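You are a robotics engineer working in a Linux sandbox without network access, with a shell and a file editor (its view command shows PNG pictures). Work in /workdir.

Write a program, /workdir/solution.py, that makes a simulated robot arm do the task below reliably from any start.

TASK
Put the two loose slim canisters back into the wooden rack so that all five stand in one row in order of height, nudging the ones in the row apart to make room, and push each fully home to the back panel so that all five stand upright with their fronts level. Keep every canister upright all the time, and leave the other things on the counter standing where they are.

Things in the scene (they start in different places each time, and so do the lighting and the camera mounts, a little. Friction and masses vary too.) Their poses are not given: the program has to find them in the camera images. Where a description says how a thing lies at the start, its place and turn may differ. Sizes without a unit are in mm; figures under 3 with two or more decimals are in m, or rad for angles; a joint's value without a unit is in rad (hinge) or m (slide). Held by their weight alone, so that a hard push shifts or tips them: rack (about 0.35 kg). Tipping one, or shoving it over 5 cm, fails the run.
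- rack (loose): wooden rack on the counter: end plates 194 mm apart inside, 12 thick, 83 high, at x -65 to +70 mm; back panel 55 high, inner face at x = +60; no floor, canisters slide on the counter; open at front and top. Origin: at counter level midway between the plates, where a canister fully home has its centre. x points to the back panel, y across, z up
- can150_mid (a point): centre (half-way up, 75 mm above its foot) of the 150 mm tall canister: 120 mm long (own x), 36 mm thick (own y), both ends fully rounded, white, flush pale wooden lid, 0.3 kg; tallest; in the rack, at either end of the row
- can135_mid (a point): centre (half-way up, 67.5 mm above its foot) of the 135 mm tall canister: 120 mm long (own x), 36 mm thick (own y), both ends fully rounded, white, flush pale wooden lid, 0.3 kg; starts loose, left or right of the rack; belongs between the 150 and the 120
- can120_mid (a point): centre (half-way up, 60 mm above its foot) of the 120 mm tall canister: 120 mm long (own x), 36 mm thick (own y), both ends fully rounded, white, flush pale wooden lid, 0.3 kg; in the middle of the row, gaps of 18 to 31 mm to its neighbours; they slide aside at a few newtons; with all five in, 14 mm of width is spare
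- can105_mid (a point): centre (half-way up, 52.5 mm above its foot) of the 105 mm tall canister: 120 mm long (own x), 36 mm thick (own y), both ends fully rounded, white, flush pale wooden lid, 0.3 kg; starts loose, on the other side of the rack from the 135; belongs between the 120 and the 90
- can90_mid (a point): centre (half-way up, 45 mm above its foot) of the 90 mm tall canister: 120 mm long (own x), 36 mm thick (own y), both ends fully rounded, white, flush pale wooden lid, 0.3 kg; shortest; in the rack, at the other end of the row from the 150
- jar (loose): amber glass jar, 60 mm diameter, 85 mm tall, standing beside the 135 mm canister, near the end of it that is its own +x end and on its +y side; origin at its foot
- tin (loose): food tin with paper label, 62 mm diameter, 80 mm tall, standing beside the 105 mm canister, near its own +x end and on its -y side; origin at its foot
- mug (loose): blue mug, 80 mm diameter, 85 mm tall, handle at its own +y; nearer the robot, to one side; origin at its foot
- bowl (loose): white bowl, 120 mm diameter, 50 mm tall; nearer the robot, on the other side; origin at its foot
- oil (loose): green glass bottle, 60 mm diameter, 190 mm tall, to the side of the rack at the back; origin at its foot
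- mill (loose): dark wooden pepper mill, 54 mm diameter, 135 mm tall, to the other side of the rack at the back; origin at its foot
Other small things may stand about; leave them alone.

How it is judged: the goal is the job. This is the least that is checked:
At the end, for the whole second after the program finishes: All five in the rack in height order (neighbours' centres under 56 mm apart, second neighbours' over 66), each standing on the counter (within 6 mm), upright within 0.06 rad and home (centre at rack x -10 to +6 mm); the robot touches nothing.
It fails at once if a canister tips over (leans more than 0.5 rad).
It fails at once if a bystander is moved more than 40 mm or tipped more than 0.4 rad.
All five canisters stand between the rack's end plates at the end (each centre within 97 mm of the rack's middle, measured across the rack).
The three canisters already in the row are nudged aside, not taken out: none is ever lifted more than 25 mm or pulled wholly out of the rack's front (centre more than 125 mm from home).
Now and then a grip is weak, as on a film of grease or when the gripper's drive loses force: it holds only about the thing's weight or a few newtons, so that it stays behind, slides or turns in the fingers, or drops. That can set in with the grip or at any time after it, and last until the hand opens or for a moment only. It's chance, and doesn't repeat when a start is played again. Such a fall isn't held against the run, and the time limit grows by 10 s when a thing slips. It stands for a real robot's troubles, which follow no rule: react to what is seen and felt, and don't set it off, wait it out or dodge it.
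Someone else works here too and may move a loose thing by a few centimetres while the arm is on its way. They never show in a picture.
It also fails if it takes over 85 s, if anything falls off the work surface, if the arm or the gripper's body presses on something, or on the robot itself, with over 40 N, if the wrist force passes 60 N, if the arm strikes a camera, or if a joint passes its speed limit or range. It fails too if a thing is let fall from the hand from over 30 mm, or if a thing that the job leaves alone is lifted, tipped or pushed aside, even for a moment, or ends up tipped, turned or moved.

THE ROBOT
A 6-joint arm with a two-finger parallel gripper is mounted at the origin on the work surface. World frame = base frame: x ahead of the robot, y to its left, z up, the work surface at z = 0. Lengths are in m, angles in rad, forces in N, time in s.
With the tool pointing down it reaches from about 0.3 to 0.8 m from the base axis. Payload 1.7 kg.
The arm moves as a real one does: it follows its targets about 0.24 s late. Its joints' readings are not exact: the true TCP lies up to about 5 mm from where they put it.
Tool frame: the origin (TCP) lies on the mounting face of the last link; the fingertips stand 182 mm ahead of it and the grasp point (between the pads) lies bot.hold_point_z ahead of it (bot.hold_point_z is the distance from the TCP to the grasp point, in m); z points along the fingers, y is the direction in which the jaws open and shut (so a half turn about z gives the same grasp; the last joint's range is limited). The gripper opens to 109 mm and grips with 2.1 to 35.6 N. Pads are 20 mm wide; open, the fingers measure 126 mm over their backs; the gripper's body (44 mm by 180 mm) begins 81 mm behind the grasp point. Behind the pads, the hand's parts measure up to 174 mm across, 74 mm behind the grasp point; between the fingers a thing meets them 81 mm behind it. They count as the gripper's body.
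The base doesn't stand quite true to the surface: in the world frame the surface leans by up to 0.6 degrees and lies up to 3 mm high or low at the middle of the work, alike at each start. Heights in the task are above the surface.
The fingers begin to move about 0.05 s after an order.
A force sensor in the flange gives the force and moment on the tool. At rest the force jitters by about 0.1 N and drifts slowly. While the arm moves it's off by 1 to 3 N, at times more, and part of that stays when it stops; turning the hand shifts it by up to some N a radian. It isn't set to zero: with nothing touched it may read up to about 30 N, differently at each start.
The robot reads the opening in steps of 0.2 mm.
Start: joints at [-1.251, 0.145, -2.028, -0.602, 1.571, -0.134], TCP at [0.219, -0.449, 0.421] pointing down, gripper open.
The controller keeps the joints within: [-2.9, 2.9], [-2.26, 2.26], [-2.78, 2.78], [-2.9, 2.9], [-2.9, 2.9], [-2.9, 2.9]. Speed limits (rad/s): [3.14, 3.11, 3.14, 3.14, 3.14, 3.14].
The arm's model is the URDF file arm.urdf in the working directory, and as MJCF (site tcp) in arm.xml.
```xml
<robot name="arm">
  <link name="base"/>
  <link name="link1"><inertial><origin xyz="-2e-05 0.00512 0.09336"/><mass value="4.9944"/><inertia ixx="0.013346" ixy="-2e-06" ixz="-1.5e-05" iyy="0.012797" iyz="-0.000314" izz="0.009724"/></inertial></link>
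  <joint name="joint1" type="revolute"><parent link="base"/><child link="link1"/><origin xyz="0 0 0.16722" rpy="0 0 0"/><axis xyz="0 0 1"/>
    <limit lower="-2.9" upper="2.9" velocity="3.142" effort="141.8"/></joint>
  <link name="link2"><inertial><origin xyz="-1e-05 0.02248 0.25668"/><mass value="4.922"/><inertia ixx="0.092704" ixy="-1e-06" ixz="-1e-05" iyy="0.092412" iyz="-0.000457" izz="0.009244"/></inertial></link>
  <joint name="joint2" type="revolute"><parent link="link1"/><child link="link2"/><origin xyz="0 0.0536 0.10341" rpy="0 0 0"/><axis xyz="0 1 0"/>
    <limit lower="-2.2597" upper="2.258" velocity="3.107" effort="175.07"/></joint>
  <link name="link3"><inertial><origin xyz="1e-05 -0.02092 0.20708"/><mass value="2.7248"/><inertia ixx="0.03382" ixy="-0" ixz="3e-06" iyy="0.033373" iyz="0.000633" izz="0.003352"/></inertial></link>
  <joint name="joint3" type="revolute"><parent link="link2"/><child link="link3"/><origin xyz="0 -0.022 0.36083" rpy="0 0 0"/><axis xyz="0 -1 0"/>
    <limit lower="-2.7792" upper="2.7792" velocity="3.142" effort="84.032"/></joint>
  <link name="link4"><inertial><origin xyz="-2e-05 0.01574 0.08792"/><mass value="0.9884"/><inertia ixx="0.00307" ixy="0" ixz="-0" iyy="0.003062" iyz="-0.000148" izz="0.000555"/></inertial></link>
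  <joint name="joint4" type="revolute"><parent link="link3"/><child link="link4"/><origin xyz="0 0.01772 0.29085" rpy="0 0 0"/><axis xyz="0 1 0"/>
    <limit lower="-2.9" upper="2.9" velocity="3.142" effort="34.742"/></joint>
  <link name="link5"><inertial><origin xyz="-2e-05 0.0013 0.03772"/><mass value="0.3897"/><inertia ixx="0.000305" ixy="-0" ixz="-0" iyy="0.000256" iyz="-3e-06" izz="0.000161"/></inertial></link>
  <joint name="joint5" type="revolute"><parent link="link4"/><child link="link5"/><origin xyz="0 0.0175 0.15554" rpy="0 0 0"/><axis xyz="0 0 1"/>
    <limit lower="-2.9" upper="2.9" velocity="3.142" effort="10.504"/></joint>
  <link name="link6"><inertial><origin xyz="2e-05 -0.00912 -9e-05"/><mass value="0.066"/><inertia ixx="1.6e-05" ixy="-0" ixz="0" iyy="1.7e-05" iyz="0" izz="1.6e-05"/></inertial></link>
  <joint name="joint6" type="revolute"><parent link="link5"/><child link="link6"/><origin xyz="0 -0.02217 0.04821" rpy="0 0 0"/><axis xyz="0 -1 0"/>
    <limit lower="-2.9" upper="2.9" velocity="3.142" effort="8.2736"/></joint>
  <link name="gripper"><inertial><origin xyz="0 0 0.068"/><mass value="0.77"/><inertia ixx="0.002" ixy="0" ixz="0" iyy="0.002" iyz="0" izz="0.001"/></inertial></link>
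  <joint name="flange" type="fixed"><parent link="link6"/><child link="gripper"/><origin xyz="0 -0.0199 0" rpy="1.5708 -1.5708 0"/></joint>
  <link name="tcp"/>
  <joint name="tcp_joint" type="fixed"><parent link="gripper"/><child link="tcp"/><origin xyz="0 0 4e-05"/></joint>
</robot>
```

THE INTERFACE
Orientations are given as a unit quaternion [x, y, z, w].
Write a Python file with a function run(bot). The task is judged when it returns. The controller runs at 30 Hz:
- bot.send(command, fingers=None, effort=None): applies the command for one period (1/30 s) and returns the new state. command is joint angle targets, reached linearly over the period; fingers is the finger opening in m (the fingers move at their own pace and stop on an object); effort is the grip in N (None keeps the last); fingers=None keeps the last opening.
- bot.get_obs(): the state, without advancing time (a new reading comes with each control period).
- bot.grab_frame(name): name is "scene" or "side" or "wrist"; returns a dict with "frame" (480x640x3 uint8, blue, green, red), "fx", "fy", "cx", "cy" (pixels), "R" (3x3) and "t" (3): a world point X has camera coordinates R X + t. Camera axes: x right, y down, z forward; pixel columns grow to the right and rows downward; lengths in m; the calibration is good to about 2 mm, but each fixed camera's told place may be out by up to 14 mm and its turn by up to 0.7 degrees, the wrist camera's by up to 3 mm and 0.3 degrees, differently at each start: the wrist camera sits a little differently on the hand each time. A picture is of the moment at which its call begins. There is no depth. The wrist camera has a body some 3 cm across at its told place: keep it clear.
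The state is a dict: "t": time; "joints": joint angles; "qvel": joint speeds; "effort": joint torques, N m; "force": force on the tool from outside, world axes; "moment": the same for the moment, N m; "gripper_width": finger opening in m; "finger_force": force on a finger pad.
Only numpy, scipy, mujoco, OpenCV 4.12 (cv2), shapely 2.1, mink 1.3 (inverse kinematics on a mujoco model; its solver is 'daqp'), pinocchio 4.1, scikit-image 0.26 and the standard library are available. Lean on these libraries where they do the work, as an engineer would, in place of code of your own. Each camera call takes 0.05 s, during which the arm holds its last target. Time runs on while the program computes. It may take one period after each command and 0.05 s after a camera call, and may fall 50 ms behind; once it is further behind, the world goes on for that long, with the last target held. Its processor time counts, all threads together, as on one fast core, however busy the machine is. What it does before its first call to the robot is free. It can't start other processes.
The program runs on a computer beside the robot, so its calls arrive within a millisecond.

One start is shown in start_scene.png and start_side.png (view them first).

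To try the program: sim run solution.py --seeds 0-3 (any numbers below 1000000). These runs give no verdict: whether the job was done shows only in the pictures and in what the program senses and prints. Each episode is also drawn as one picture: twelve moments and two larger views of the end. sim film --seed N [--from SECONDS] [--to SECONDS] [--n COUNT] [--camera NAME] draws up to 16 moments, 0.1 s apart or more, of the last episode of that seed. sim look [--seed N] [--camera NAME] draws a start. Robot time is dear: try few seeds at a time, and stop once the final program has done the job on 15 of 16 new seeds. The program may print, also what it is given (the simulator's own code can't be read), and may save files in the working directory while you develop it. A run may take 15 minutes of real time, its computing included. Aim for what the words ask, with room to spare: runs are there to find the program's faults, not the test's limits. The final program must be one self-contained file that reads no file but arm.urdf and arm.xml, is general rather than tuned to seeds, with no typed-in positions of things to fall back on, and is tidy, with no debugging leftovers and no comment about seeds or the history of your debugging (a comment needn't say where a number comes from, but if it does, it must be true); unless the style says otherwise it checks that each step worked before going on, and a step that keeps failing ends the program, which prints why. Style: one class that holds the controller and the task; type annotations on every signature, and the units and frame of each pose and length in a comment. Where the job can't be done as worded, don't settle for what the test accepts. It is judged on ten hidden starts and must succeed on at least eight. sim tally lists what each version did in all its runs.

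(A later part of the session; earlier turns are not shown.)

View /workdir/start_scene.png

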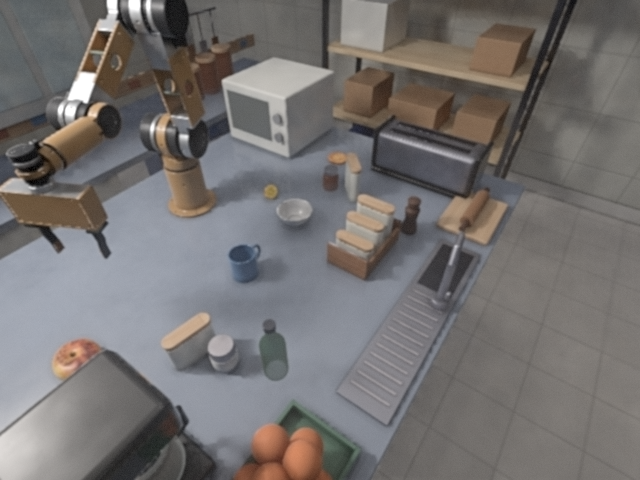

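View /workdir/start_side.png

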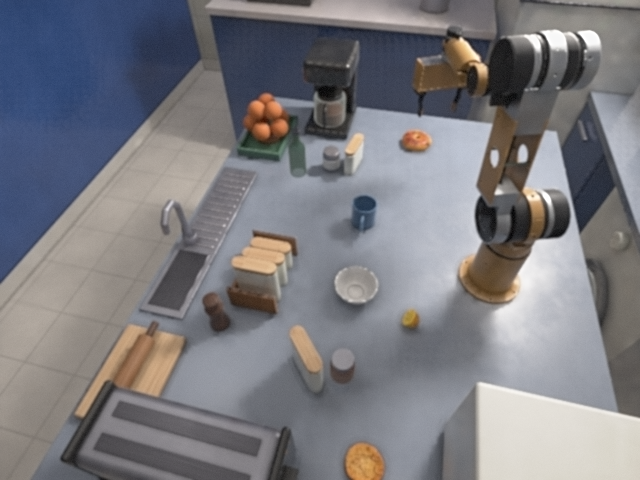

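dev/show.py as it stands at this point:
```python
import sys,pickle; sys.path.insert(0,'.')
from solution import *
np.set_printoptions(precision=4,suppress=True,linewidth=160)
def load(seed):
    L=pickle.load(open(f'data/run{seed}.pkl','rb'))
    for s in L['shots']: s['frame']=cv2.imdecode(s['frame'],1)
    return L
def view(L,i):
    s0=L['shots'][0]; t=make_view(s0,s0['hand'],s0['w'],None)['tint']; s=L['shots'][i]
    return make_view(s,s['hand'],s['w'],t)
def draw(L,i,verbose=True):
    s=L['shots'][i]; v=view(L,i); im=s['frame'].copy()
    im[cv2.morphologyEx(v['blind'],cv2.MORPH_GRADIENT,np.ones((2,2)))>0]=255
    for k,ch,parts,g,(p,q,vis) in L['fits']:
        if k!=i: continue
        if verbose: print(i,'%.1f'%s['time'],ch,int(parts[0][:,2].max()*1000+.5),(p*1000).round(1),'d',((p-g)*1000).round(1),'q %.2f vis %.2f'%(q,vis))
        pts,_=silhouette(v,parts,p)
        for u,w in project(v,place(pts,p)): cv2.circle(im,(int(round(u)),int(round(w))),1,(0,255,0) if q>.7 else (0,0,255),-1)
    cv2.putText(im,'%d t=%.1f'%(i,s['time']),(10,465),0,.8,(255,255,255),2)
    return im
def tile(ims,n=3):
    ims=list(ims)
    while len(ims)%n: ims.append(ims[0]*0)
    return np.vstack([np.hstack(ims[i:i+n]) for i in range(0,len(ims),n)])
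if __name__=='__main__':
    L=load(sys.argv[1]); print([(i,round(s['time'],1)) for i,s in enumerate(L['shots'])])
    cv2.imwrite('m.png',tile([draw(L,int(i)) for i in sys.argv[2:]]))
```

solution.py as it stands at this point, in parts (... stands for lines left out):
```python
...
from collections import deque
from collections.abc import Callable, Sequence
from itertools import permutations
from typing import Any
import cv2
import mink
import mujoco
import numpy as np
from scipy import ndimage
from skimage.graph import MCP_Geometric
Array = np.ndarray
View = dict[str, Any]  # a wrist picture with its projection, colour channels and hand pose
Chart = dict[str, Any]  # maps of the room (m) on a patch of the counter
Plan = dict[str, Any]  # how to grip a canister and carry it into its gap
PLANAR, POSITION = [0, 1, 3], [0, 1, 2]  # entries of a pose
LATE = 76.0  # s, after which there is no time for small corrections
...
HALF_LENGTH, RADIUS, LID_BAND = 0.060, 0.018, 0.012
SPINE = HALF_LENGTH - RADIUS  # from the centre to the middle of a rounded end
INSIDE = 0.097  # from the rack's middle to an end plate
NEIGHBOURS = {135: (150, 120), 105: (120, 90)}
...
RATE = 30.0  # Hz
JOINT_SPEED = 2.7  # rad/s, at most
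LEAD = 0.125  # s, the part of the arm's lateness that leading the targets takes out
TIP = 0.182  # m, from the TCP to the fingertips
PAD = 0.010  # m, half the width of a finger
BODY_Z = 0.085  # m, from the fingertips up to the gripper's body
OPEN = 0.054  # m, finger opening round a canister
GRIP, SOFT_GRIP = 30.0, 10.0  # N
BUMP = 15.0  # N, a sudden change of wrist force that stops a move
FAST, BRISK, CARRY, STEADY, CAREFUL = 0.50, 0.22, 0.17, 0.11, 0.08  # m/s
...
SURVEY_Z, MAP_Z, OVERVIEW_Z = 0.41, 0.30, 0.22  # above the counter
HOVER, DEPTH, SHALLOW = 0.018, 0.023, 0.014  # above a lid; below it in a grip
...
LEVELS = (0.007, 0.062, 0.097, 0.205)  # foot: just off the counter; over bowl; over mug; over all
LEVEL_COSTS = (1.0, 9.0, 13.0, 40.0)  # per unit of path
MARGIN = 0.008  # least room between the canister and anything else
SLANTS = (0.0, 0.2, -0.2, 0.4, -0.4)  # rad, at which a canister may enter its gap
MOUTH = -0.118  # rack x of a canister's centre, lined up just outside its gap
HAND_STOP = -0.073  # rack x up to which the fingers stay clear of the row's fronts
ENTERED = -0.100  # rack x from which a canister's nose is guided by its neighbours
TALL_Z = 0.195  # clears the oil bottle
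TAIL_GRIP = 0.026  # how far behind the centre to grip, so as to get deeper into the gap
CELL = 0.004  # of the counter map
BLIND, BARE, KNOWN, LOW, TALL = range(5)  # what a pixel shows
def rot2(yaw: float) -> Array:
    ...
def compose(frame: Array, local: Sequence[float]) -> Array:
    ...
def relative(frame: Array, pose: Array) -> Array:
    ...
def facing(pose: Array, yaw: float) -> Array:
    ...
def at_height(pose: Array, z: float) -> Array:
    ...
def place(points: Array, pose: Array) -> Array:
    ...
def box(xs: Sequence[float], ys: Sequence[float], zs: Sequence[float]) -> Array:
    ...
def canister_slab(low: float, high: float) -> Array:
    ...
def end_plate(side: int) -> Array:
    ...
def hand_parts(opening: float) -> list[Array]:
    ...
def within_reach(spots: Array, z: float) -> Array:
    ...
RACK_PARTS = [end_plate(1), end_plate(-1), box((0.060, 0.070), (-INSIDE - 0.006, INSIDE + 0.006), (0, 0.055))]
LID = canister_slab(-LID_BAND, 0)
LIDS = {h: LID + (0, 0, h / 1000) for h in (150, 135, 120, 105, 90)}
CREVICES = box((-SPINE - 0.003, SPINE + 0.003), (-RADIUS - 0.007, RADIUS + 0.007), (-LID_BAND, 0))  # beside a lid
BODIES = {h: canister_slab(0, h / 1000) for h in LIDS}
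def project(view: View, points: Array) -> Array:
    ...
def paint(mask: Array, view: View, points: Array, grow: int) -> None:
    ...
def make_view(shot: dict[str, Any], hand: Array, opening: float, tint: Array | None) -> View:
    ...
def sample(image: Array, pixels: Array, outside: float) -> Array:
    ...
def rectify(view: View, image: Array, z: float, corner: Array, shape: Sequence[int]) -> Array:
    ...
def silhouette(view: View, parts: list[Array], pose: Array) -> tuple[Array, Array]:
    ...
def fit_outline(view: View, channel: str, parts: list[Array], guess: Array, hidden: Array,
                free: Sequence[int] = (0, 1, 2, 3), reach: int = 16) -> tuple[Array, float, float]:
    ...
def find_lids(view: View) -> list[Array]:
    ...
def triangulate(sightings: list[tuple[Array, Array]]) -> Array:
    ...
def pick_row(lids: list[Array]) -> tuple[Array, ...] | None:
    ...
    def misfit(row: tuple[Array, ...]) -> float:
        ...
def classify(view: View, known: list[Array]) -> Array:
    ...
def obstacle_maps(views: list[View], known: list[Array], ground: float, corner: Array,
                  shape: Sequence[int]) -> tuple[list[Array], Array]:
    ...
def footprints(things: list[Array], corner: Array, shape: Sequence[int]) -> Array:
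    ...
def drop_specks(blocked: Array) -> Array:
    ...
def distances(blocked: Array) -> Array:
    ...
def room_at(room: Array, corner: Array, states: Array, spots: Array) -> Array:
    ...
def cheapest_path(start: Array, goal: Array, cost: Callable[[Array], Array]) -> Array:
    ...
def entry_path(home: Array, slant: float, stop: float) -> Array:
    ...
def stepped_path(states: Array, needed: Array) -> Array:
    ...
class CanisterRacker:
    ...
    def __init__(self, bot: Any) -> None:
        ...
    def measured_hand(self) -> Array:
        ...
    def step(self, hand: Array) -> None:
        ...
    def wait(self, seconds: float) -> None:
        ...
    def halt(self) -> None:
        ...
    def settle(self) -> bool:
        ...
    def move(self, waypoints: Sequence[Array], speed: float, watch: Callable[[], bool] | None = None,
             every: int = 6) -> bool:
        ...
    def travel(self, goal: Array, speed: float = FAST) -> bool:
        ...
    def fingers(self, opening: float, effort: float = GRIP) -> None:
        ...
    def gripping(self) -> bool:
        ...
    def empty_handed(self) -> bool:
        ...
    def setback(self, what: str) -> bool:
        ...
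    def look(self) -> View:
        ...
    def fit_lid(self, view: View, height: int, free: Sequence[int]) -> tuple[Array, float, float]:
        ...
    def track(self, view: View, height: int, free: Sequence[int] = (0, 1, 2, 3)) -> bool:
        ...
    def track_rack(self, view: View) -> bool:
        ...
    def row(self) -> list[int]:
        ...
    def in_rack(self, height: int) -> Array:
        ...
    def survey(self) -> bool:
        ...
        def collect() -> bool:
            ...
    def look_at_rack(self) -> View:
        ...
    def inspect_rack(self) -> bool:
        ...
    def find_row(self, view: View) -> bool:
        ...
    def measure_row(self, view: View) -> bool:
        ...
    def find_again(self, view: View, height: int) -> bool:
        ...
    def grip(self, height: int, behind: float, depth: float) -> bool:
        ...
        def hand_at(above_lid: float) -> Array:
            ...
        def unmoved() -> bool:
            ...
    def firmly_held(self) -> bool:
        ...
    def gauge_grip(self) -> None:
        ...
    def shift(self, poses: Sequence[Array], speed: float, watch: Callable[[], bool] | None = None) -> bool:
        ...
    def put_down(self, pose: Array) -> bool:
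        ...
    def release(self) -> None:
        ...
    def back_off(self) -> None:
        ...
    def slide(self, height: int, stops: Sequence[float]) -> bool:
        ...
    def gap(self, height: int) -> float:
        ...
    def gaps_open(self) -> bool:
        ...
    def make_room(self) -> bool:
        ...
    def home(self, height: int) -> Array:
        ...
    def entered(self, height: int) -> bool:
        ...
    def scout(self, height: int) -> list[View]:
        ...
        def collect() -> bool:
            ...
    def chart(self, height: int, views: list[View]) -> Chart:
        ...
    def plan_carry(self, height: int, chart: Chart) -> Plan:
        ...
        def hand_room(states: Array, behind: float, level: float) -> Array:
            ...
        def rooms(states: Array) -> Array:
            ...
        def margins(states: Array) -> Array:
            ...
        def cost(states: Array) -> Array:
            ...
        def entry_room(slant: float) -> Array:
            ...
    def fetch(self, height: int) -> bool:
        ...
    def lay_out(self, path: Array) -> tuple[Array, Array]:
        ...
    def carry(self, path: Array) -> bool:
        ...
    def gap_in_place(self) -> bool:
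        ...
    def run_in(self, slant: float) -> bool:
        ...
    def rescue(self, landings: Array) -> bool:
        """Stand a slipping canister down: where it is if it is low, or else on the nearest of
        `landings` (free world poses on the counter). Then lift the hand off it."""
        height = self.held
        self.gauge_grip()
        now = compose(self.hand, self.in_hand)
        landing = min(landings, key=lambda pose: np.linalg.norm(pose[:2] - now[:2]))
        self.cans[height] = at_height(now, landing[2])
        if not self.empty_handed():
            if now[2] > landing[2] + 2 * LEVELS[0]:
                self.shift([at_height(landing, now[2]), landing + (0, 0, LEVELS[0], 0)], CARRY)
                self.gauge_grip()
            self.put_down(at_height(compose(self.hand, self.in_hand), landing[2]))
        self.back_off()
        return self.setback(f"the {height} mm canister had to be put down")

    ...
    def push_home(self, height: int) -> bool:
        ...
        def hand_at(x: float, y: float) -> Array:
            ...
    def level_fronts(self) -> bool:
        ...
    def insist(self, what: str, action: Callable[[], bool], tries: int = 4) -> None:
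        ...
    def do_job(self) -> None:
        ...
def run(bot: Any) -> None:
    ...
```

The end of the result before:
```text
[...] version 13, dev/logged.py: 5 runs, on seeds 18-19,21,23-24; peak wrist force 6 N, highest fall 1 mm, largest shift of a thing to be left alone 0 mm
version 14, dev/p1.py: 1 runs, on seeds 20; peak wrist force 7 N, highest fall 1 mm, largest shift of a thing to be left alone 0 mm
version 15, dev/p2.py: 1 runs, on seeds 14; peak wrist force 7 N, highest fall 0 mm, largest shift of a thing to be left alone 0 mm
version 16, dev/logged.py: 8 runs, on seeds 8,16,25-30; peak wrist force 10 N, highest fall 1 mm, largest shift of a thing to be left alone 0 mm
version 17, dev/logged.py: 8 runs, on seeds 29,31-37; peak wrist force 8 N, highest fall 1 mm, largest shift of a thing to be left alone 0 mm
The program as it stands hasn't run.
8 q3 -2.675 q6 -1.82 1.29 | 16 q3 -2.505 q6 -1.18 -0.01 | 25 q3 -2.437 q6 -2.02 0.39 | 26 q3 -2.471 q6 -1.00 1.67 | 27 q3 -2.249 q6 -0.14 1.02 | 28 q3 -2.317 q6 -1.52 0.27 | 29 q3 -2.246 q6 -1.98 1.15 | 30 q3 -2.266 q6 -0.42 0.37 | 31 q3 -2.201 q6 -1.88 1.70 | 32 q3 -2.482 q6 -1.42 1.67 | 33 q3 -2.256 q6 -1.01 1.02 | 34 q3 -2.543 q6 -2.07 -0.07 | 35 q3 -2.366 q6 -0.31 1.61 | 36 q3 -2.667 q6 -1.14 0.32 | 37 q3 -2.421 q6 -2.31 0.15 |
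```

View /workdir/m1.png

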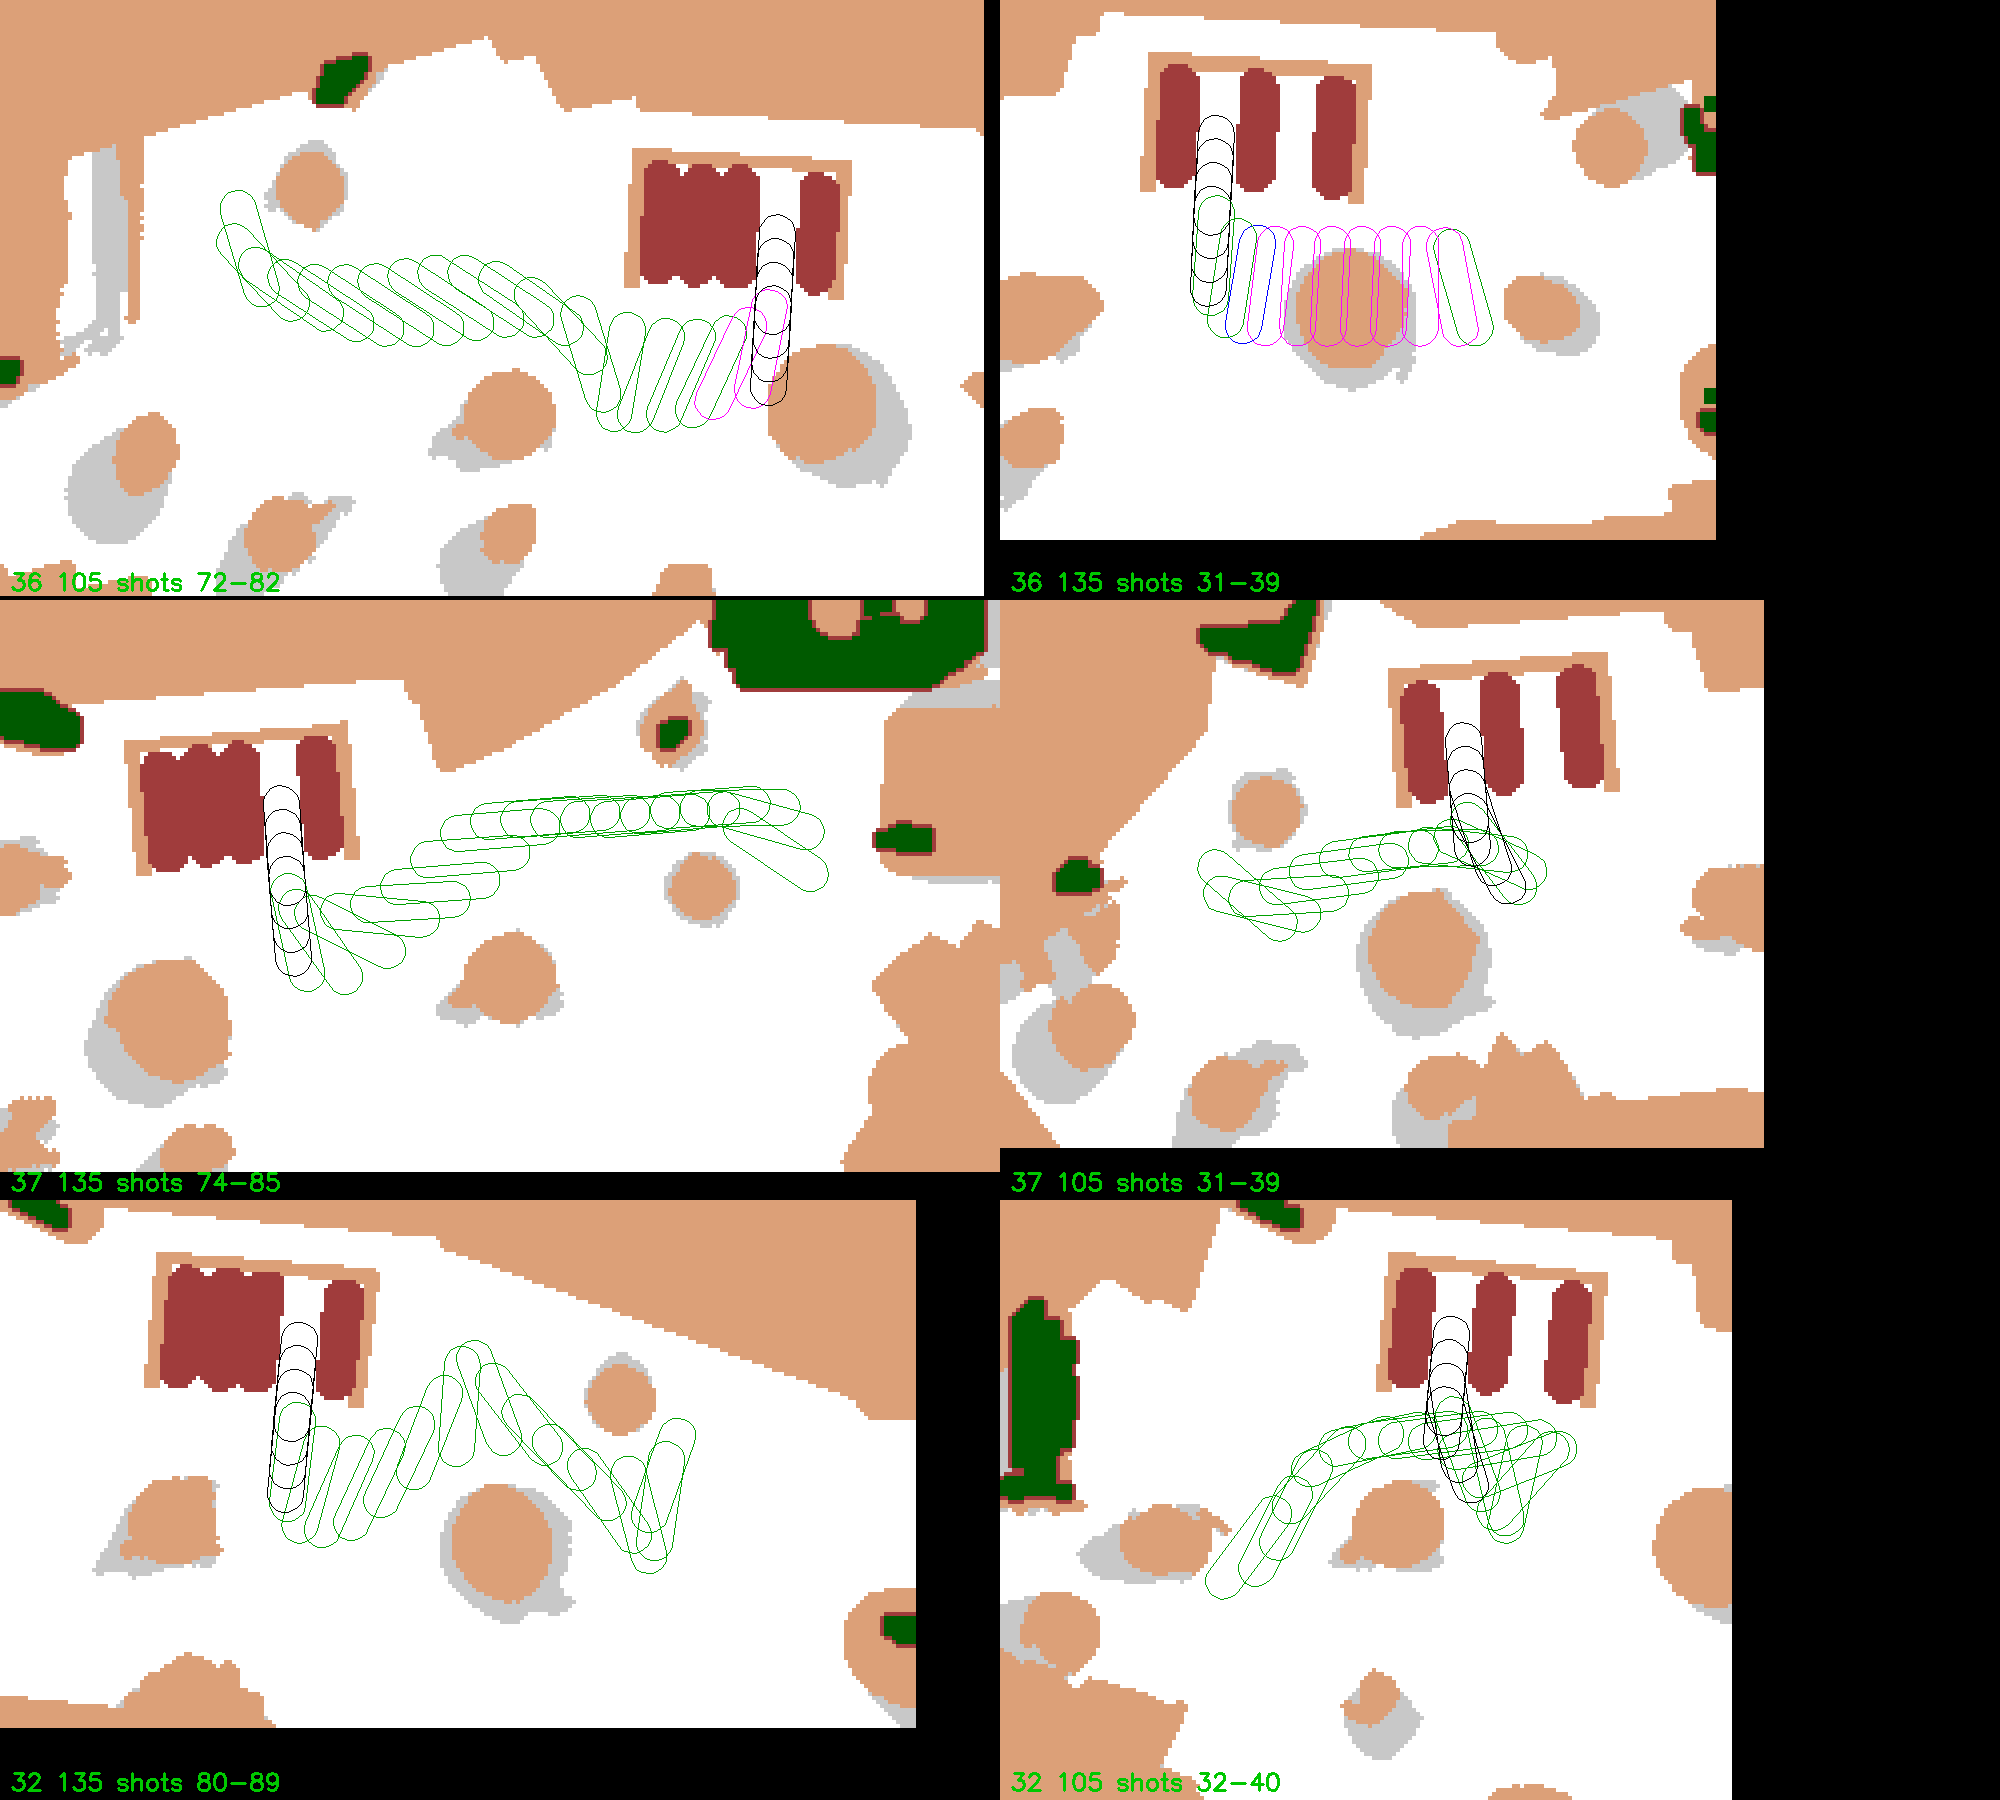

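```bash
cd /workdir && python - <<'EOF'
import sys; sys.path.insert(0,'dev')
from show import *
spine=np.c_[np.linspace(-SPINE,SPINE,5),np.zeros(5)]; out=[]
for s in range(8,38):
    try: L=pickle.load(open(f'data/run{s}.pkl','rb'))
    except: continue
    for P in {P['h']:P for P in L['plans'][::-1]}.values():
        c=P['chart']; st=P['cans'][P['h']][PLANAR]
        r=room_at(c['bystanders'],c['corner'],entry_path(P['home'],0,HAND_STOP+TAIL_GRIP)[-1,PLANAR],spine)-RADIUS
        hr=room_at(c['tall'],c['corner'],st,np.c_[np.full(5,-TAIL_GRIP),np.linspace(-.07,.07,5)])-.025
        out.append((round(float(r)*1e3),s,P['h'],round(float(hr)*1e3),(st[:2]*1e3).round().tolist()))
print(sorted(out)[:8]); print(sorted(out,key=lambda o:o[3])[:8]); print(sorted(out,key=lambda o:-abs(o[4][1]))[:8])
EOF
```

```text
[(23, 8, 135, 110, [326.0, -292.0]), (26, 36, 105, 126, [522.0, 420.0]), (37, 16, 105, 80, [567.0, -323.0]), (40, 11, 105, 48, [411.0, -480.0]), (49, 32, 105, 84, [384.0, 324.0]), (53, 37, 105, 120, [435.0, 370.0]), (58, 9, 135, 44, [573.0, 349.0]), (61, 24, 105, 48, [544.0, -384.0])]
[(76, 18, 135, 10, [590.0, -310.0]), (99, 33, 105, 12, [553.0, 391.0]), (102, 23, 105, 15, [603.0, 372.0]), (101, 37, 135, 22, [549.0, -418.0]), (110, 25, 105, 39, [500.0, 338.0]), (58, 9, 135, 44, [573.0, 349.0]), (68, 17, 105, 45, [547.0, 401.0]), (100, 23, 135, 46, [591.0, -297.0])]
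[(72, 21, 105, 67, [445.0, -484.0]), (40, 11, 105, 48, [411.0, -480.0]), (101, 26, 105, 60, [431.0, -459.0]), (92, 19, 105, 66, [452.0, -458.0]), (101, 26, 135, 152, [476.0, 449.0]), (95, 27, 135, 144, [564.0, 446.0]), (99, 25, 135, 53, [426.0, -439.0]), (100, 13, 105, 101, [526.0, -426.0])]
```

```bash
cd /workdir && cat > /tmp/e12.py <<'EOF'
exec(open('dev/ed.py').read())
rep("""                self.shift([at_height(landing, now[2]), landing + (0, 0, LEVELS[0], 0)], CARRY)
""","""                way = [at_height(landing, now[2]), landing + (0, 0, LEVELS[0], 0)]
                if not self.shift(way, CARRY):
                    self.shift(way, CARRY)
""")
save()
EOF
python /tmp/e12.py; sed -n 1,135p solution.py; sed -n '/^def find_lids/,/^def classify/p' solution.py;  python - <<'EOF'
import ast,re
src=open('/workdir/solution.py').read(); t=ast.parse(src)
for n in ast.walk(t):
    if isinstance(n,ast.FunctionDef):
        if n.returns is None or any(a.annotation is None and a.arg!='self' for a in n.args.args): print('ann',n.name)
        if len(re.findall(r'\b'+n.name+r'\b',src))<2: print('unused',n.name)
        if not ast.get_docstring(n): print('nodoc',n.name,end='; ')
for n in set(re.findall(r'\b[A-Z][A-Z_]{2,}\b',src)):
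    if len(re.findall(r'\b'+n+r'\b',src))<2: print('once',n)
print([ (i+1,len(l)) for i,l in enumerate(src.split('\n')) if len(l)>120], src.count('\n'))
EOF
```

```bash
cd /workdir && sed -n '/^class CanisterRacker/,$p' solution.py | sed -n 1,330p
```

```text
"""Put two loose canisters back into the rack, in order of height.

The hand slides the row apart, carries each loose canister low over the counter into the
front of its gap, and pushes it home with the shut fingers. The wrist camera measures the
lids and the rack, and maps the counter for the carry.

Units are m, rad, s and N, except that a canister is named by its height in mm.
A *pose* is [x, y, z, yaw] of an upright thing, in the world frame unless said otherwise:
  canister  centre of its foot, yaw along its length
  rack      its origin, yaw towards the back panel
  hand      midway between the fingertips, pointing down, yaw towards the wrist camera
"""
from collections import deque
from collections.abc import Callable, Sequence
from itertools import permutations
from typing import Any

import cv2
import mink
import mujoco
import numpy as np
from scipy import ndimage
from skimage.graph import MCP_Geometric

Array = np.ndarray
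View = dict[str, Any]  # a wrist picture with its projection, colour channels and hand pose
Chart = dict[str, Any]  # maps of the room (m) on a patch of the counter
Plan = dict[str, Any]  # how to grip a canister and carry it into its gap
PLANAR, POSITION = [0, 1, 3], [0, 1, 2]  # entries of a pose
LATE = 76.0  # s, after which there is no time for small corrections

# Canisters and rack (m)
HALF_LENGTH, RADIUS, LID_BAND = 0.060, 0.018, 0.012
SPINE = HALF_LENGTH - RADIUS  # from the centre to the middle of a rounded end
INSIDE = 0.097  # from the rack's middle to an end plate
NEIGHBOURS = {135: (150, 120), 105: (120, 90)}

# Arm and hand
RATE = 30.0  # Hz
JOINT_SPEED = 2.7  # rad/s, at most
LEAD = 0.125  # s, the part of the arm's lateness that leading the targets takes out
TIP = 0.182  # m, from the TCP to the fingertips
PAD = 0.010  # m, half the width of a finger
BODY_Z = 0.085  # m, from the fingertips up to the gripper's body
OPEN = 0.054  # m, finger opening round a canister
GRIP, SOFT_GRIP = 30.0, 10.0  # N
BUMP = 15.0  # N, a sudden change of wrist force that stops a move
FAST, BRISK, CARRY, STEADY, CAREFUL = 0.50, 0.22, 0.17, 0.11, 0.08  # m/s

# Heights of the fingertips (m)
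SURVEY_Z, MAP_Z, OVERVIEW_Z = 0.41, 0.30, 0.22  # above the counter
HOVER, DEPTH, SHALLOW = 0.018, 0.023, 0.014  # above a lid; below it in a grip

# The carry (m)
LEVELS = (0.007, 0.062, 0.097, 0.205)  # foot: just off the counter; over bowl; over mug; over all
LEVEL_COSTS = (1.0, 9.0, 13.0, 40.0)  # per unit of path
MARGIN = 0.008  # least room between the canister and anything else
SLANTS = (0.0, 0.2, -0.2, 0.4, -0.4)  # rad, at which a canister may enter its gap
MOUTH = -0.118  # rack x of a canister's centre, lined up just outside its gap
HAND_STOP = -0.073  # rack x up to which the fingers stay clear of the row's fronts
ENTERED = -0.100  # rack x from which a canister's nose is guided by its neighbours
TALL_Z = 0.195  # clears the oil bottle
TAIL_GRIP = 0.026  # how far behind the centre to grip, so as to get deeper into the gap
CELL = 0.004  # of the counter map
BLIND, BARE, KNOWN, LOW, TALL = range(5)  # what a pixel shows


# ---------------------------------------------------------------- geometry

def rot2(yaw: float) -> Array:
    return np.array([[np.cos(yaw), -np.sin(yaw)], [np.sin(yaw), np.cos(yaw)]])


def compose(frame: Array, local: Sequence[float]) -> Array:
    """The pose given as `local` in `frame`, in the frame's parent."""
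    return frame + np.r_[rot2(frame[3]) @ local[:2], local[2:]]


def relative(frame: Array, pose: Array) -> Array:
    """`pose` as seen from `frame`, its yaw reduced by half turns."""
    delta = pose - frame
    return np.r_[delta[:2] @ rot2(frame[3]), delta[2], (delta[3] + np.pi / 2) % np.pi - np.pi / 2]


def facing(pose: Array, yaw: float) -> Array:
    """A canister's pose, turned by half turns to be nearest to `yaw`."""
    return np.r_[pose[:3], pose[3] + np.pi * round((yaw - pose[3]) / np.pi)]


def at_height(pose: Array, z: float) -> Array:
    return np.r_[pose[:2], z, pose[3]]


def place(points: Array, pose: Array) -> Array:
    """Points (n x 3) in a thing's own frame, in the world frame."""
    return np.c_[points[:, :2] @ rot2(pose[3]).T + pose[:2], points[:, 2] + pose[2]]


def box(xs: Sequence[float], ys: Sequence[float], zs: Sequence[float]) -> Array:
    return np.array([[x, y, z] for x in xs for y in ys for z in zs])


def canister_slab(low: float, high: float) -> Array:
    """Corner points of a canister between two heights, in its own frame."""
    angle = np.linspace(-np.pi / 2, np.pi / 2, 13)
    end = np.c_[SPINE + RADIUS * np.cos(angle), RADIUS * np.sin(angle)]
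    return np.array([[x, y, z] for z in (low, high) for x, y in np.r_[end, -end]])


def end_plate(side: int) -> Array:
    """Corner points of a round-topped end plate, in the rack frame."""
    angle = np.linspace(0, np.pi, 7)
    profile = np.r_[np.c_[0.006 * np.cos(angle), 0.077 + 0.006 * np.sin(angle)], [[-0.006, 0], [0.006, 0]]]
    return np.array([[x, side * (INSIDE + 0.006) + y, z] for x in (-0.065, 0.070) for y, z in profile])


def hand_parts(opening: float) -> list[Array]:
    """Convex parts of the hand that the wrist camera can see, in the hand frame."""
    parts = [box((-0.022, 0.022), (-0.09, 0.09), (0.095, 0.13))]
    for side in (1, -1):
        inner = side * opening / 2
        parts.append(np.r_[box((-PAD, PAD), (inner, inner + side * 0.008), (0, 0.03)),
                           box((-PAD, PAD), (inner, inner + side * 0.013), (0.05, 0.09))])
        parts.append(box((-PAD, PAD), (inner, inner + side * 0.045), (0.075, 0.09)))
    return parts


def within_reach(spots: Array, z: float) -> Array:
    """Whether the fingertips can stand at world `spots` (... x 2) and height z without folding the elbow too far."""
    outward = np.sqrt(np.maximum((spots ** 2).sum(axis=-1) - 0.067 ** 2, 0)) - 0.204  # shoulder to wrist, by the URDF
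    return (outward > 0.04) & (np.hypot(outward, z - 0.047) > 0.156)


RACK_PARTS = [end_plate(1), end_plate(-1), box((0.060, 0.070), (-INSIDE - 0.006, INSIDE + 0.006), (0, 0.055))]
LID = canister_slab(-LID_BAND, 0)
def find_lids(view: View) -> list[Array]:
    """World poses of all clearly seen lids, with z at the lid."""
    guess_z, half = 0.120, view["eye"][2] - 0.06
    corner, size = view["eye"][:2] - half, int(2 * half / CELL)
    wooden = (view["warmth"] > 0.28) & (view["greenness"] > -0.003)
    signs = rectify(view, np.where(wooden, 1, -1).astype(np.float32) * (view["blind"] == 0),
                    guess_z, corner, (size, size))
    grid = np.mgrid[-17:18, -17:18].transpose(1, 2, 0) * CELL
    yaws = np.arange(0, np.pi, np.pi / 15)
    scores = []
    for yaw in yaws:
        local = np.abs(grid @ rot2(yaw))
        depth = RADIUS - np.hypot(np.maximum(local[..., 0] - SPINE, 0), local[..., 1])
        inner, ring = depth > 0.001, np.abs(depth + 0.0045) < 0.0035
        template = 0.65 * inner / inner.sum() - 0.35 * ring / ring.sum()
        scores.append(cv2.filter2D(signs, -1, template.astype(np.float32), borderType=cv2.BORDER_CONSTANT))
    best, best_yaw = np.max(scores, axis=0), yaws[np.argmax(scores, axis=0)]
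    found = []
    while best.max() > 0.5:
        cell = np.unravel_index(best.argmax(), best.shape)
        spot = np.r_[corner + CELL * np.array(cell), guess_z, best_yaw[cell]]
        best[footprints([place(BODIES[120] * (1, 1.4, 1), spot)], corner, best.shape)] = 0
        ray = np.r_[spot[:3] - view["eye"], 0] / (guess_z - view["eye"][2])
        fits = []
        for rise in (0.0, -0.026, 0.030):
            fits.append(fit_outline(view, "paleness", [LID], spot + rise * ray, view["blind"], reach=8))
            if fits[-1][1] > 0.95:
                break
        lid, quality, visible = max(fits, key=lambda fit: fit[1])
        if quality > 0.75 and visible > 0.6 and abs(lid[2] - guess_z) < 0.05:
            found.append(lid)
    return found


def triangulate(sightings: list[tuple[Array, Array]]) -> Array:
    """World pose of a lid from (its pose, the camera's place) pairs, each least sure of the distance."""
    poses = np.array([facing(pose, sightings[0][0][3]) for pose, _ in sightings])
    rays = poses[:, :3] - [eye for _, eye in sightings]
    rays /= np.linalg.norm(rays, axis=1, keepdims=True)
    weights = np.eye(3) - 0.97 * rays[:, :, None] * rays[:, None]
    return np.r_[np.linalg.solve(weights.sum(axis=0), np.einsum("nij,nj->i", weights, poses[:, :3])), np.median(poses[:, 3])]


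def pick_row(lids: list[Array]) -> tuple[Array, ...] | None:
    """Of lids (world poses), the three that stand side by side in steps of 30 mm, tallest first."""
    def misfit(row: tuple[Array, ...]) -> float:
        offsets = np.array([relative(row[1], lid) for lid in row[::2]])
        spacings = offsets[:, 1] * np.sign(offsets[0, 1]) * (1, -1)
        return (np.abs(offsets[:, 0]).sum() + np.abs(offsets[:, 2] - (0.03, -0.03)).sum()
                + np.maximum(np.abs(spacings - 0.06) - 0.024, 0).sum())

    row = min(permutations(lids, 3), key=misfit, default=None)
    return row if row and misfit(row) < 0.045 else None


# ---------------------------------------------------------------- counter map and carry path

def classify(view: View, known: list[Array]) -> Array:
nodoc rot2; nodoc at_height; nodoc box; unused run
nodoc run; nodoc misfit; unused __init__
nodoc __init__; nodoc wait; nodoc empty_handed; nodoc setback; nodoc look; nodoc row; nodoc measure_row; nodoc gaps_open; nodoc do_job; nodoc collect; nodoc hand_at; nodoc unmoved; nodoc collect; nodoc cost; once MORPH_GRADIENT
once URDF
once INTER_LINEAR
once TCP
once WARP_INVERSE_MAP
once MORPH_ERODE
once DIST_MASK_PRECISE
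once BORDER_CONSTANT
[(290, 125), (318, 125), (343, 121), (365, 121), (579, 123), (637, 123), (644, 121), (817, 121), (820, 122), (841, 127), (917, 122)] 1020
```

```text
class CanisterRacker:
    """Moves the arm, keeps track of the canisters and the rack, and does the job."""

    def __init__(self, bot: Any) -> None:
        self.bot = bot
        model = mujoco.MjModel.from_xml_path("arm.xml")
        self.target, self.measured = mink.Configuration(model), mink.Configuration(model)
        self.reach_task = mink.FrameTask("tcp", "site", position_cost=1.0, orientation_cost=0.5)
        self.limits = [mink.ConfigurationLimit(model, min_distance_from_limits=0.04)]
        self.state = bot.get_obs()
        self.target.update(np.array(self.state["joints"]))
        self.command = np.array(self.state["joints"])  # rad, the last joint targets sent
        self.recent = deque([self.command], maxlen=4)  # rad, joint angles wanted over the arm's dead time
        self.hand = self.measured_hand()  # world pose the hand was last sent to
        self.opening, self.effort = 0.0, GRIP  # m and N, as ordered
        self.tint: Array | None = None
        self.cans: dict[int, Array] = {}  # world poses
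        self.rack = np.zeros(4)  # world pose
        self.ground = 0.0  # m, world z of the counter under the rack
        self.loose: set[int] = set()
        self.tall_side = 1  # sign of rack y at the tall end of the row
        self.held: int | None = None
        self.in_hand = np.zeros(4)  # pose of the held canister in the hand frame
        self.skew = 0.0  # m, hand y at which the camera sees a gripped canister
        self.push_reach = PAD + HALF_LENGTH  # m, hand x at which it sees a pushed one

    # ------------------------------------------------------------ arm

    def measured_hand(self) -> Array:
        """World pose of the hand by the joint readings."""
        self.measured.update(np.array(self.state["joints"]))
        tcp = self.measured.get_transform_frame_to_world("tcp", "site").as_matrix()
        return np.r_[tcp[:3, 3] + TIP * tcp[:3, 2], np.arctan2(tcp[1, 0], tcp[0, 0])]

    def step(self, hand: Array) -> None:
        """Send the hand to a world pose for one period.

        The joint targets lead by their speed, and lean against what friction leaves over."""
        turn = mink.SO3.from_z_radians(hand[3]) @ mink.SO3.from_x_radians(np.pi)
        self.reach_task.set_target(mink.SE3.from_rotation_and_translation(turn, hand[:3] + (0, 0, TIP)))
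        for _ in range(2):
            speeds = mink.solve_ik(self.target, [self.reach_task], 1.0, "daqp", damping=1e-6, limits=self.limits)
            self.target.integrate_inplace(speeds, 1.0)
        wanted = (self.target.q + LEAD * RATE * (self.target.q - self.recent[-1])
                  + np.clip(0.7 * (self.recent[0] - self.state["joints"]), -0.003, 0.003))
        self.recent.append(self.target.q.copy())
        self.command = self.command + np.clip(wanted - self.command, -JOINT_SPEED / RATE, JOINT_SPEED / RATE)
        self.hand = np.array(hand)
        self.state = self.bot.send(self.command, self.opening, self.effort)

    def wait(self, seconds: float) -> None:
        for _ in range(round(seconds * RATE)):
            self.step(self.hand)

    def halt(self) -> None:
        """Stop where the arm is now."""
        self.hand = self.measured_hand()
        self.command = np.array(self.state["joints"])
        self.target.update(self.command)
        self.recent.extend([self.command] * self.recent.maxlen)
        self.wait(0.4)

    def settle(self) -> bool:
        """Wait, briefly, for the hand to stand within half a millimetre of where it was sent; tell if it is near."""
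        for _ in range(12):
            if np.abs(self.measured_hand() - self.hand)[:3].max() < 0.0005:
                break
            self.step(self.hand)
        miss = np.abs(relative(self.hand, self.measured_hand()))
        return (miss[:3].max() < 0.004 and miss[3] < 0.03) or self.setback("the hand has not got there")

    def move(self, waypoints: Sequence[Array], speed: float, watch: Callable[[], bool] | None = None,
             every: int = 6) -> bool:
        """Take the hand smoothly through world poses at `speed` (m/s), calling `watch` every so many periods.

        Stops and returns False on a bump, on a failing grip, or if `watch` returns False."""
        path = np.array([self.hand, *waypoints])
        legs = np.diff(path, axis=0)
        turn_rate = min(1.3, 6.5 * speed)  # rad/s
        times = np.r_[0, np.cumsum(np.maximum(np.linalg.norm(legs[:, :3], axis=1) / speed,
                                              np.abs(legs[:, 3]) / turn_rate) + 1e-6)]
        ramp = np.hanning(round(RATE * (0.28 + 0.6 * speed)) + 2)[1:-1]
        ticks = np.arange(1 - len(ramp), times[-1] * RATE + len(ramp) + 2) / RATE
        poses = np.stack([np.convolve(np.interp(ticks, times, column), ramp / ramp.sum(), "valid")
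                          for column in path.T], axis=1)
        usual, trusted = np.array(self.state["force"]), self.held and self.gripping()
        for tick, pose in enumerate(poses):
            self.step(pose)
            trouble, push = None, self.state["force"] - usual
            usual += 0.08 * push  # follows the sensor's offset, which wanders as the hand turns
            lighter = self.held and push[2] > 2.0 and tick % 2  # N; worth an early look
            if np.linalg.norm(push) > BUMP:
                trouble = "the hand bumped into something"
            elif trusted and not self.gripping():
                trouble = "the grip has weakened"
            elif watch and (lighter or tick % every == every - 1) and not watch():
                trouble = "the canister is not where it should be"
            if trouble:
                self.halt()
                return self.setback(trouble)
        return True

    def travel(self, goal: Array, speed: float = FAST) -> bool:
        """Take the empty hand to a world pose, keeping the fingertips above all canisters."""
        clear = self.ground + 0.150 + HOVER
        far = np.linalg.norm(goal[:2] - self.hand[:2]) > 0.13
        clear += 0.045 * far
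        over = [at_height(pose, max(pose[2], clear)) for pose in (self.hand, goal)]
        return self.move([*over, goal], speed if far else BRISK)

    def fingers(self, opening: float, effort: float = GRIP) -> None:
        """Order an opening (m) and wait for the fingers to come to rest."""
        self.opening, self.effort = opening, effort
        self.wait(0.1)
        for _ in range(30):
            width = self.state["gripper_width"]
            self.step(self.hand)
            if abs(self.state["gripper_width"] - width) < 0.0005:
                return

    def gripping(self) -> bool:
        """Whether the fingers stand a canister's thickness apart and press about as hard as ordered."""
        return abs(self.state["gripper_width"] - 2 * RADIUS) < 0.002 and self.state["finger_force"] > 0.7 * self.effort

    def empty_handed(self) -> bool:
        return self.state["gripper_width"] < RADIUS

    def setback(self, what: str) -> bool:
        print(f"{self.state['t']:.1f} s: {what}")
        return False

    # ------------------------------------------------------------ seeing

    def look(self) -> View:
        self.state = self.bot.get_obs()
        view = make_view(self.bot.grab_frame("wrist"), self.measured_hand(), self.state["gripper_width"], self.tint)
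        self.tint = view["tint"]
        return view

    def fit_lid(self, view: View, height: int, free: Sequence[int]) -> tuple[Array, float, float]:
        """`fit_outline` for a canister's lid, from where it is expected, leaving out where wood meets wood."""
        guess = compose(view["hand"], self.in_hand) if height == self.held else self.cans[height]
        wood, in_front = np.zeros_like(view["blind"]), np.zeros_like(view["blind"])
        for part in RACK_PARTS:
            paint(wood, view, place(part, self.rack), 0)
        for other, pose in {**self.cans, height: guess}.items():
            paint(in_front, view, place(BODIES[other], pose), 0)
        wood[in_front == 1] = 0
        for other in set(self.cans) - {height}:
            paint(wood, view, place(LIDS[other], self.cans[other]), 0)
            paint(wood, view, place(CREVICES + (0, 0, other / 1000), self.cans[other]), 0)
        hidden = view["blind"] | cv2.dilate(wood, np.ones((5, 5)))
        return fit_outline(view, "paleness", [LIDS[height]], guess, hidden, free)

    def track(self, view: View, height: int, free: Sequence[int] = (0, 1, 2, 3)) -> bool:
        """Update the `free` entries of a canister's pose if its lid shows close to where it is expected."""
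        if height in (150, 90):  # against an end plate, a lid's width shows too poorly to tell its height
            free = [entry for entry in free if entry != 2]
        pose, quality, visible = self.fit_lid(view, height, free)
        its_height = height == self.held or abs(pose[2] - self.cans[height][2]) < 0.009
        good = quality > 0.65 and visible > 0.05 and its_height
        if good:
            self.cans[height] = pose
        return good

    def track_rack(self, view: View) -> bool:
        """Update the rack's pose. Glints on the end plates look like edges, so try several starts."""
        hidden = view["blind"].copy()
        for height, pose in self.cans.items():
            paint(hidden, view, place(BODIES[height], pose), 4)
        guesses = [compose(at_height(self.rack, self.ground), (0, y, 0, 0)) for y in np.linspace(-0.012, 0.012, 5)]
        pose, quality, visible = max((fit_outline(view, "warmth", RACK_PARTS, guess, hidden, PLANAR) for guess in guesses),
                                     key=lambda fit: fit[1] * fit[2])
        good = quality > 0.5 and visible > 0.15
        if good:
            self.rack = pose
        return good

    def row(self) -> list[int]:
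        return sorted(set(self.cans) - self.loose, reverse=True)

    def in_rack(self, height: int) -> Array:
        """A canister's pose in the rack frame."""
        return relative(self.rack, self.cans[height])

    def survey(self) -> bool:
        """Sweep the camera over the counter; find the five canisters and tell which is which."""
        views: list[View] = []

        def collect() -> bool:
            views.append(self.look())
            return True

        bearings = np.linspace(-0.85, 0.75, 12) * (1 if self.hand[1] < 0 else -1)
        radii = 0.60 - 0.055 * bearings ** 2
        arc = [np.array([r * np.cos(b), r * np.sin(b), SURVEY_Z, b]) for r, b in zip(radii, bearings)]
        self.move([at_height(self.hand, max(self.hand[2], OVERVIEW_Z + 0.02)), *arc], FAST, collect, every=8)
        groups: list[list[tuple[Array, Array]]] = []
        for lid, eye in ((lid, view["eye"]) for view in views[1:] for lid in find_lids(view)):
            group = min(groups, key=lambda g: np.linalg.norm(g[-1][0][:2] - lid[:2]), default=None)
            if group is None or np.linalg.norm(group[-1][0][:2] - lid[:2]) > 0.03:
                groups.append(group := [])
            group.append((lid, eye))
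        lids = [triangulate(group) for group in sorted(groups, key=len, reverse=True)[:8]]
        row = pick_row(lids)
        if row is None:
            return self.setback("the row is not to be seen")
        loose = [lid for lid in lids if np.linalg.norm(lid[:2] - row[1][:2]) > 0.17][:2]
        if len(loose) < 2:
            return self.setback("a loose canister is not to be seen")
        self.ground = float(np.median([lid[2] - h / 1000 for h, lid in zip((150, 120, 90), row)]))
        lids = [*row, *sorted(loose, key=lambda lid: lid[2])]
        self.cans = {h: facing(at_height(lid, self.ground), 0.0) for h, lid in zip((150, 120, 90, 105, 135), lids)}
        self.loose, self.rack = {105, 135}, self.cans[120]
        self.tall_side = int(np.sign(self.in_rack(150)[1]))
        view = self.look_at_rack()
        return self.find_row(view) or self.measure_row(view) or self.setback("the row is not where it seemed")

    def look_at_rack(self) -> View:
        """A picture from above the short end of the row, where no lid hides another."""
        lookout = compose(at_height(self.rack, self.ground), (-0.05, -0.06 * self.tall_side, OVERVIEW_Z, 0))
        if np.abs(lookout - self.hand).max() > 0.02:
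            self.travel(lookout)
            self.settle()
        return self.look()

    def inspect_rack(self) -> bool:
        """Measure the rack and its row."""
        view = self.look_at_rack()
        return self.measure_row(view) or self.find_row(view) or self.setback("the rack and its row are not to be made out")

    def find_row(self, view: View) -> bool:
        """Find the row afresh, taking the rack to have been moved along with it."""
        found = {}
        for lid in find_lids(view):
            height = min(self.row(), key=lambda h: abs(self.ground + h / 1000 - lid[2]))
            if abs(relative(self.cans[height], lid)[3]) < 0.4 and np.linalg.norm(lid[:2] - self.cans[height][:2]) < 0.07:
                found[height] = lid - (0, 0, height / 1000, 0)
        if len(found) < 2:
            return False
        before, after = (np.mean([facing(cans[h], self.rack[3]) for h in found], axis=0) for cans in (self.cans, found))
        known = self.rack, self.cans, self.ground
        self.rack = compose(after, relative(before, self.rack))
        self.cans = self.cans | {h: compose(after, relative(before, self.cans[h])) for h in self.row()} | found
        if abs(after[2] - self.ground) > 0.003:  # less is within the error of one picture
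            self.ground = after[2]
        if self.measure_row(view):
            return True
        self.rack, self.cans, self.ground = known
        return False

    def measure_row(self, view: View) -> bool:
        for height in self.row():
            self.cans[height] = facing(at_height(self.cans[height], self.ground), self.rack[3])
        return all([self.track(view, height, PLANAR) for height in self.row()]) and self.track_rack(view)

    def find_again(self, view: View, height: int) -> bool:
        """Update a loose canister's pose, even if it has been moved."""
        if self.track(view, height):
            return True
        last, others = self.cans[height], [pose for h, pose in self.cans.items() if h != height]
        lids = [lid - (0, 0, height / 1000, 0) for lid in find_lids(view)]
        lids = [lid for lid in lids if abs(lid[2] - self.ground) < 0.014 and np.linalg.norm(lid[:2] - last[:2]) < 0.15
                and min(np.linalg.norm(lid[:2] - other[:2]) for other in others) > RADIUS]
        if lids:
            self.cans[height] = facing(min(lids, key=lambda lid: np.linalg.norm(lid[:2] - last[:2])), last[3])
        return bool(lids)

    # ------------------------------------------------------------ gripping

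    def grip(self, height: int, behind: float, depth: float) -> bool:
        """Grip a canister `behind` its centre and `depth` below its lid (m), looking before closing in."""
        def hand_at(above_lid: float) -> Array:
            return compose(self.cans[height], (-behind, -self.skew, height / 1000 + above_lid, 0))

        def unmoved() -> bool:
            expected = self.cans[height]
            return self.track(self.look(), height) and np.linalg.norm(self.cans[height][:2] - expected[:2]) < 0.006

        self.opening, self.effort = OPEN, GRIP
        if not (self.travel(hand_at(HOVER), BRISK) and self.settle()):
            return False
        if not unmoved():
            return self.setback(f"the {height} mm canister has been moved")
        if not self.move([hand_at(HOVER - 0.008), hand_at(-depth)], STEADY, unmoved, every=4):
            return False
        self.fingers(0.0)
        view, standing = self.look(), self.cans[height][2]
        self.cans[height] = np.r_[self.cans[height][:3], view["hand"][3]]  # the pads have squared it
        if not (self.gripping() and self.track(view, height, POSITION)):
            return self.setback(f"the grip on the {height} mm canister is no good")
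        self.held, self.in_hand = height, relative(view["hand"], self.cans[height])
        self.skew = self.in_hand[1]
        if height not in self.loose:
            self.ground = standing
        return True

    def firmly_held(self) -> bool:
        """Whether the held canister still sits in the fingers as it did, as far as can be seen and felt."""
        view = self.look()
        pose, quality, visible = self.fit_lid(view, self.held, POSITION)
        slip = np.linalg.norm((relative(view["hand"], pose) - self.in_hand)[:3])
        self.cans[self.held] = compose(view["hand"], self.in_hand)
        return self.gripping() and (visible < 0.15 or (quality > 0.6 and slip < 0.004))

    def gauge_grip(self) -> None:
        """Measure afresh how the held canister sits in the fingers."""
        view = self.look()
        if self.track(view, self.held, POSITION):
            self.in_hand = relative(view["hand"], self.cans[self.held])

    def shift(self, poses: Sequence[Array], speed: float, watch: Callable[[], bool] | None = None) -> bool:
        """Take the held canister through world poses."""
        hands = [pose - np.r_[0, 0, self.in_hand[2:]] for pose in poses]
        return self.move([compose(hand, np.r_[-self.in_hand[:2], 0, 0]) for hand in hands], speed, watch)

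    def put_down(self, pose: Array) -> bool:
        """Stand the held canister at a world pose just below it, and let go. The grip is eased
        first, so that the canister gives in the fingers if it meets the counter early."""
        self.effort = SOFT_GRIP
        done = self.shift([pose + (0, 0, 0.0005, 0)], CAREFUL)
        self.settle()
        self.cans[self.held] = at_height(compose(self.measured_hand(), self.in_hand), pose[2])
        self.release()
        return done

    def release(self) -> None:
        """Open the fingers if there is something between them."""
        self.held = None
        if self.opening == 0 and not self.empty_handed():
```

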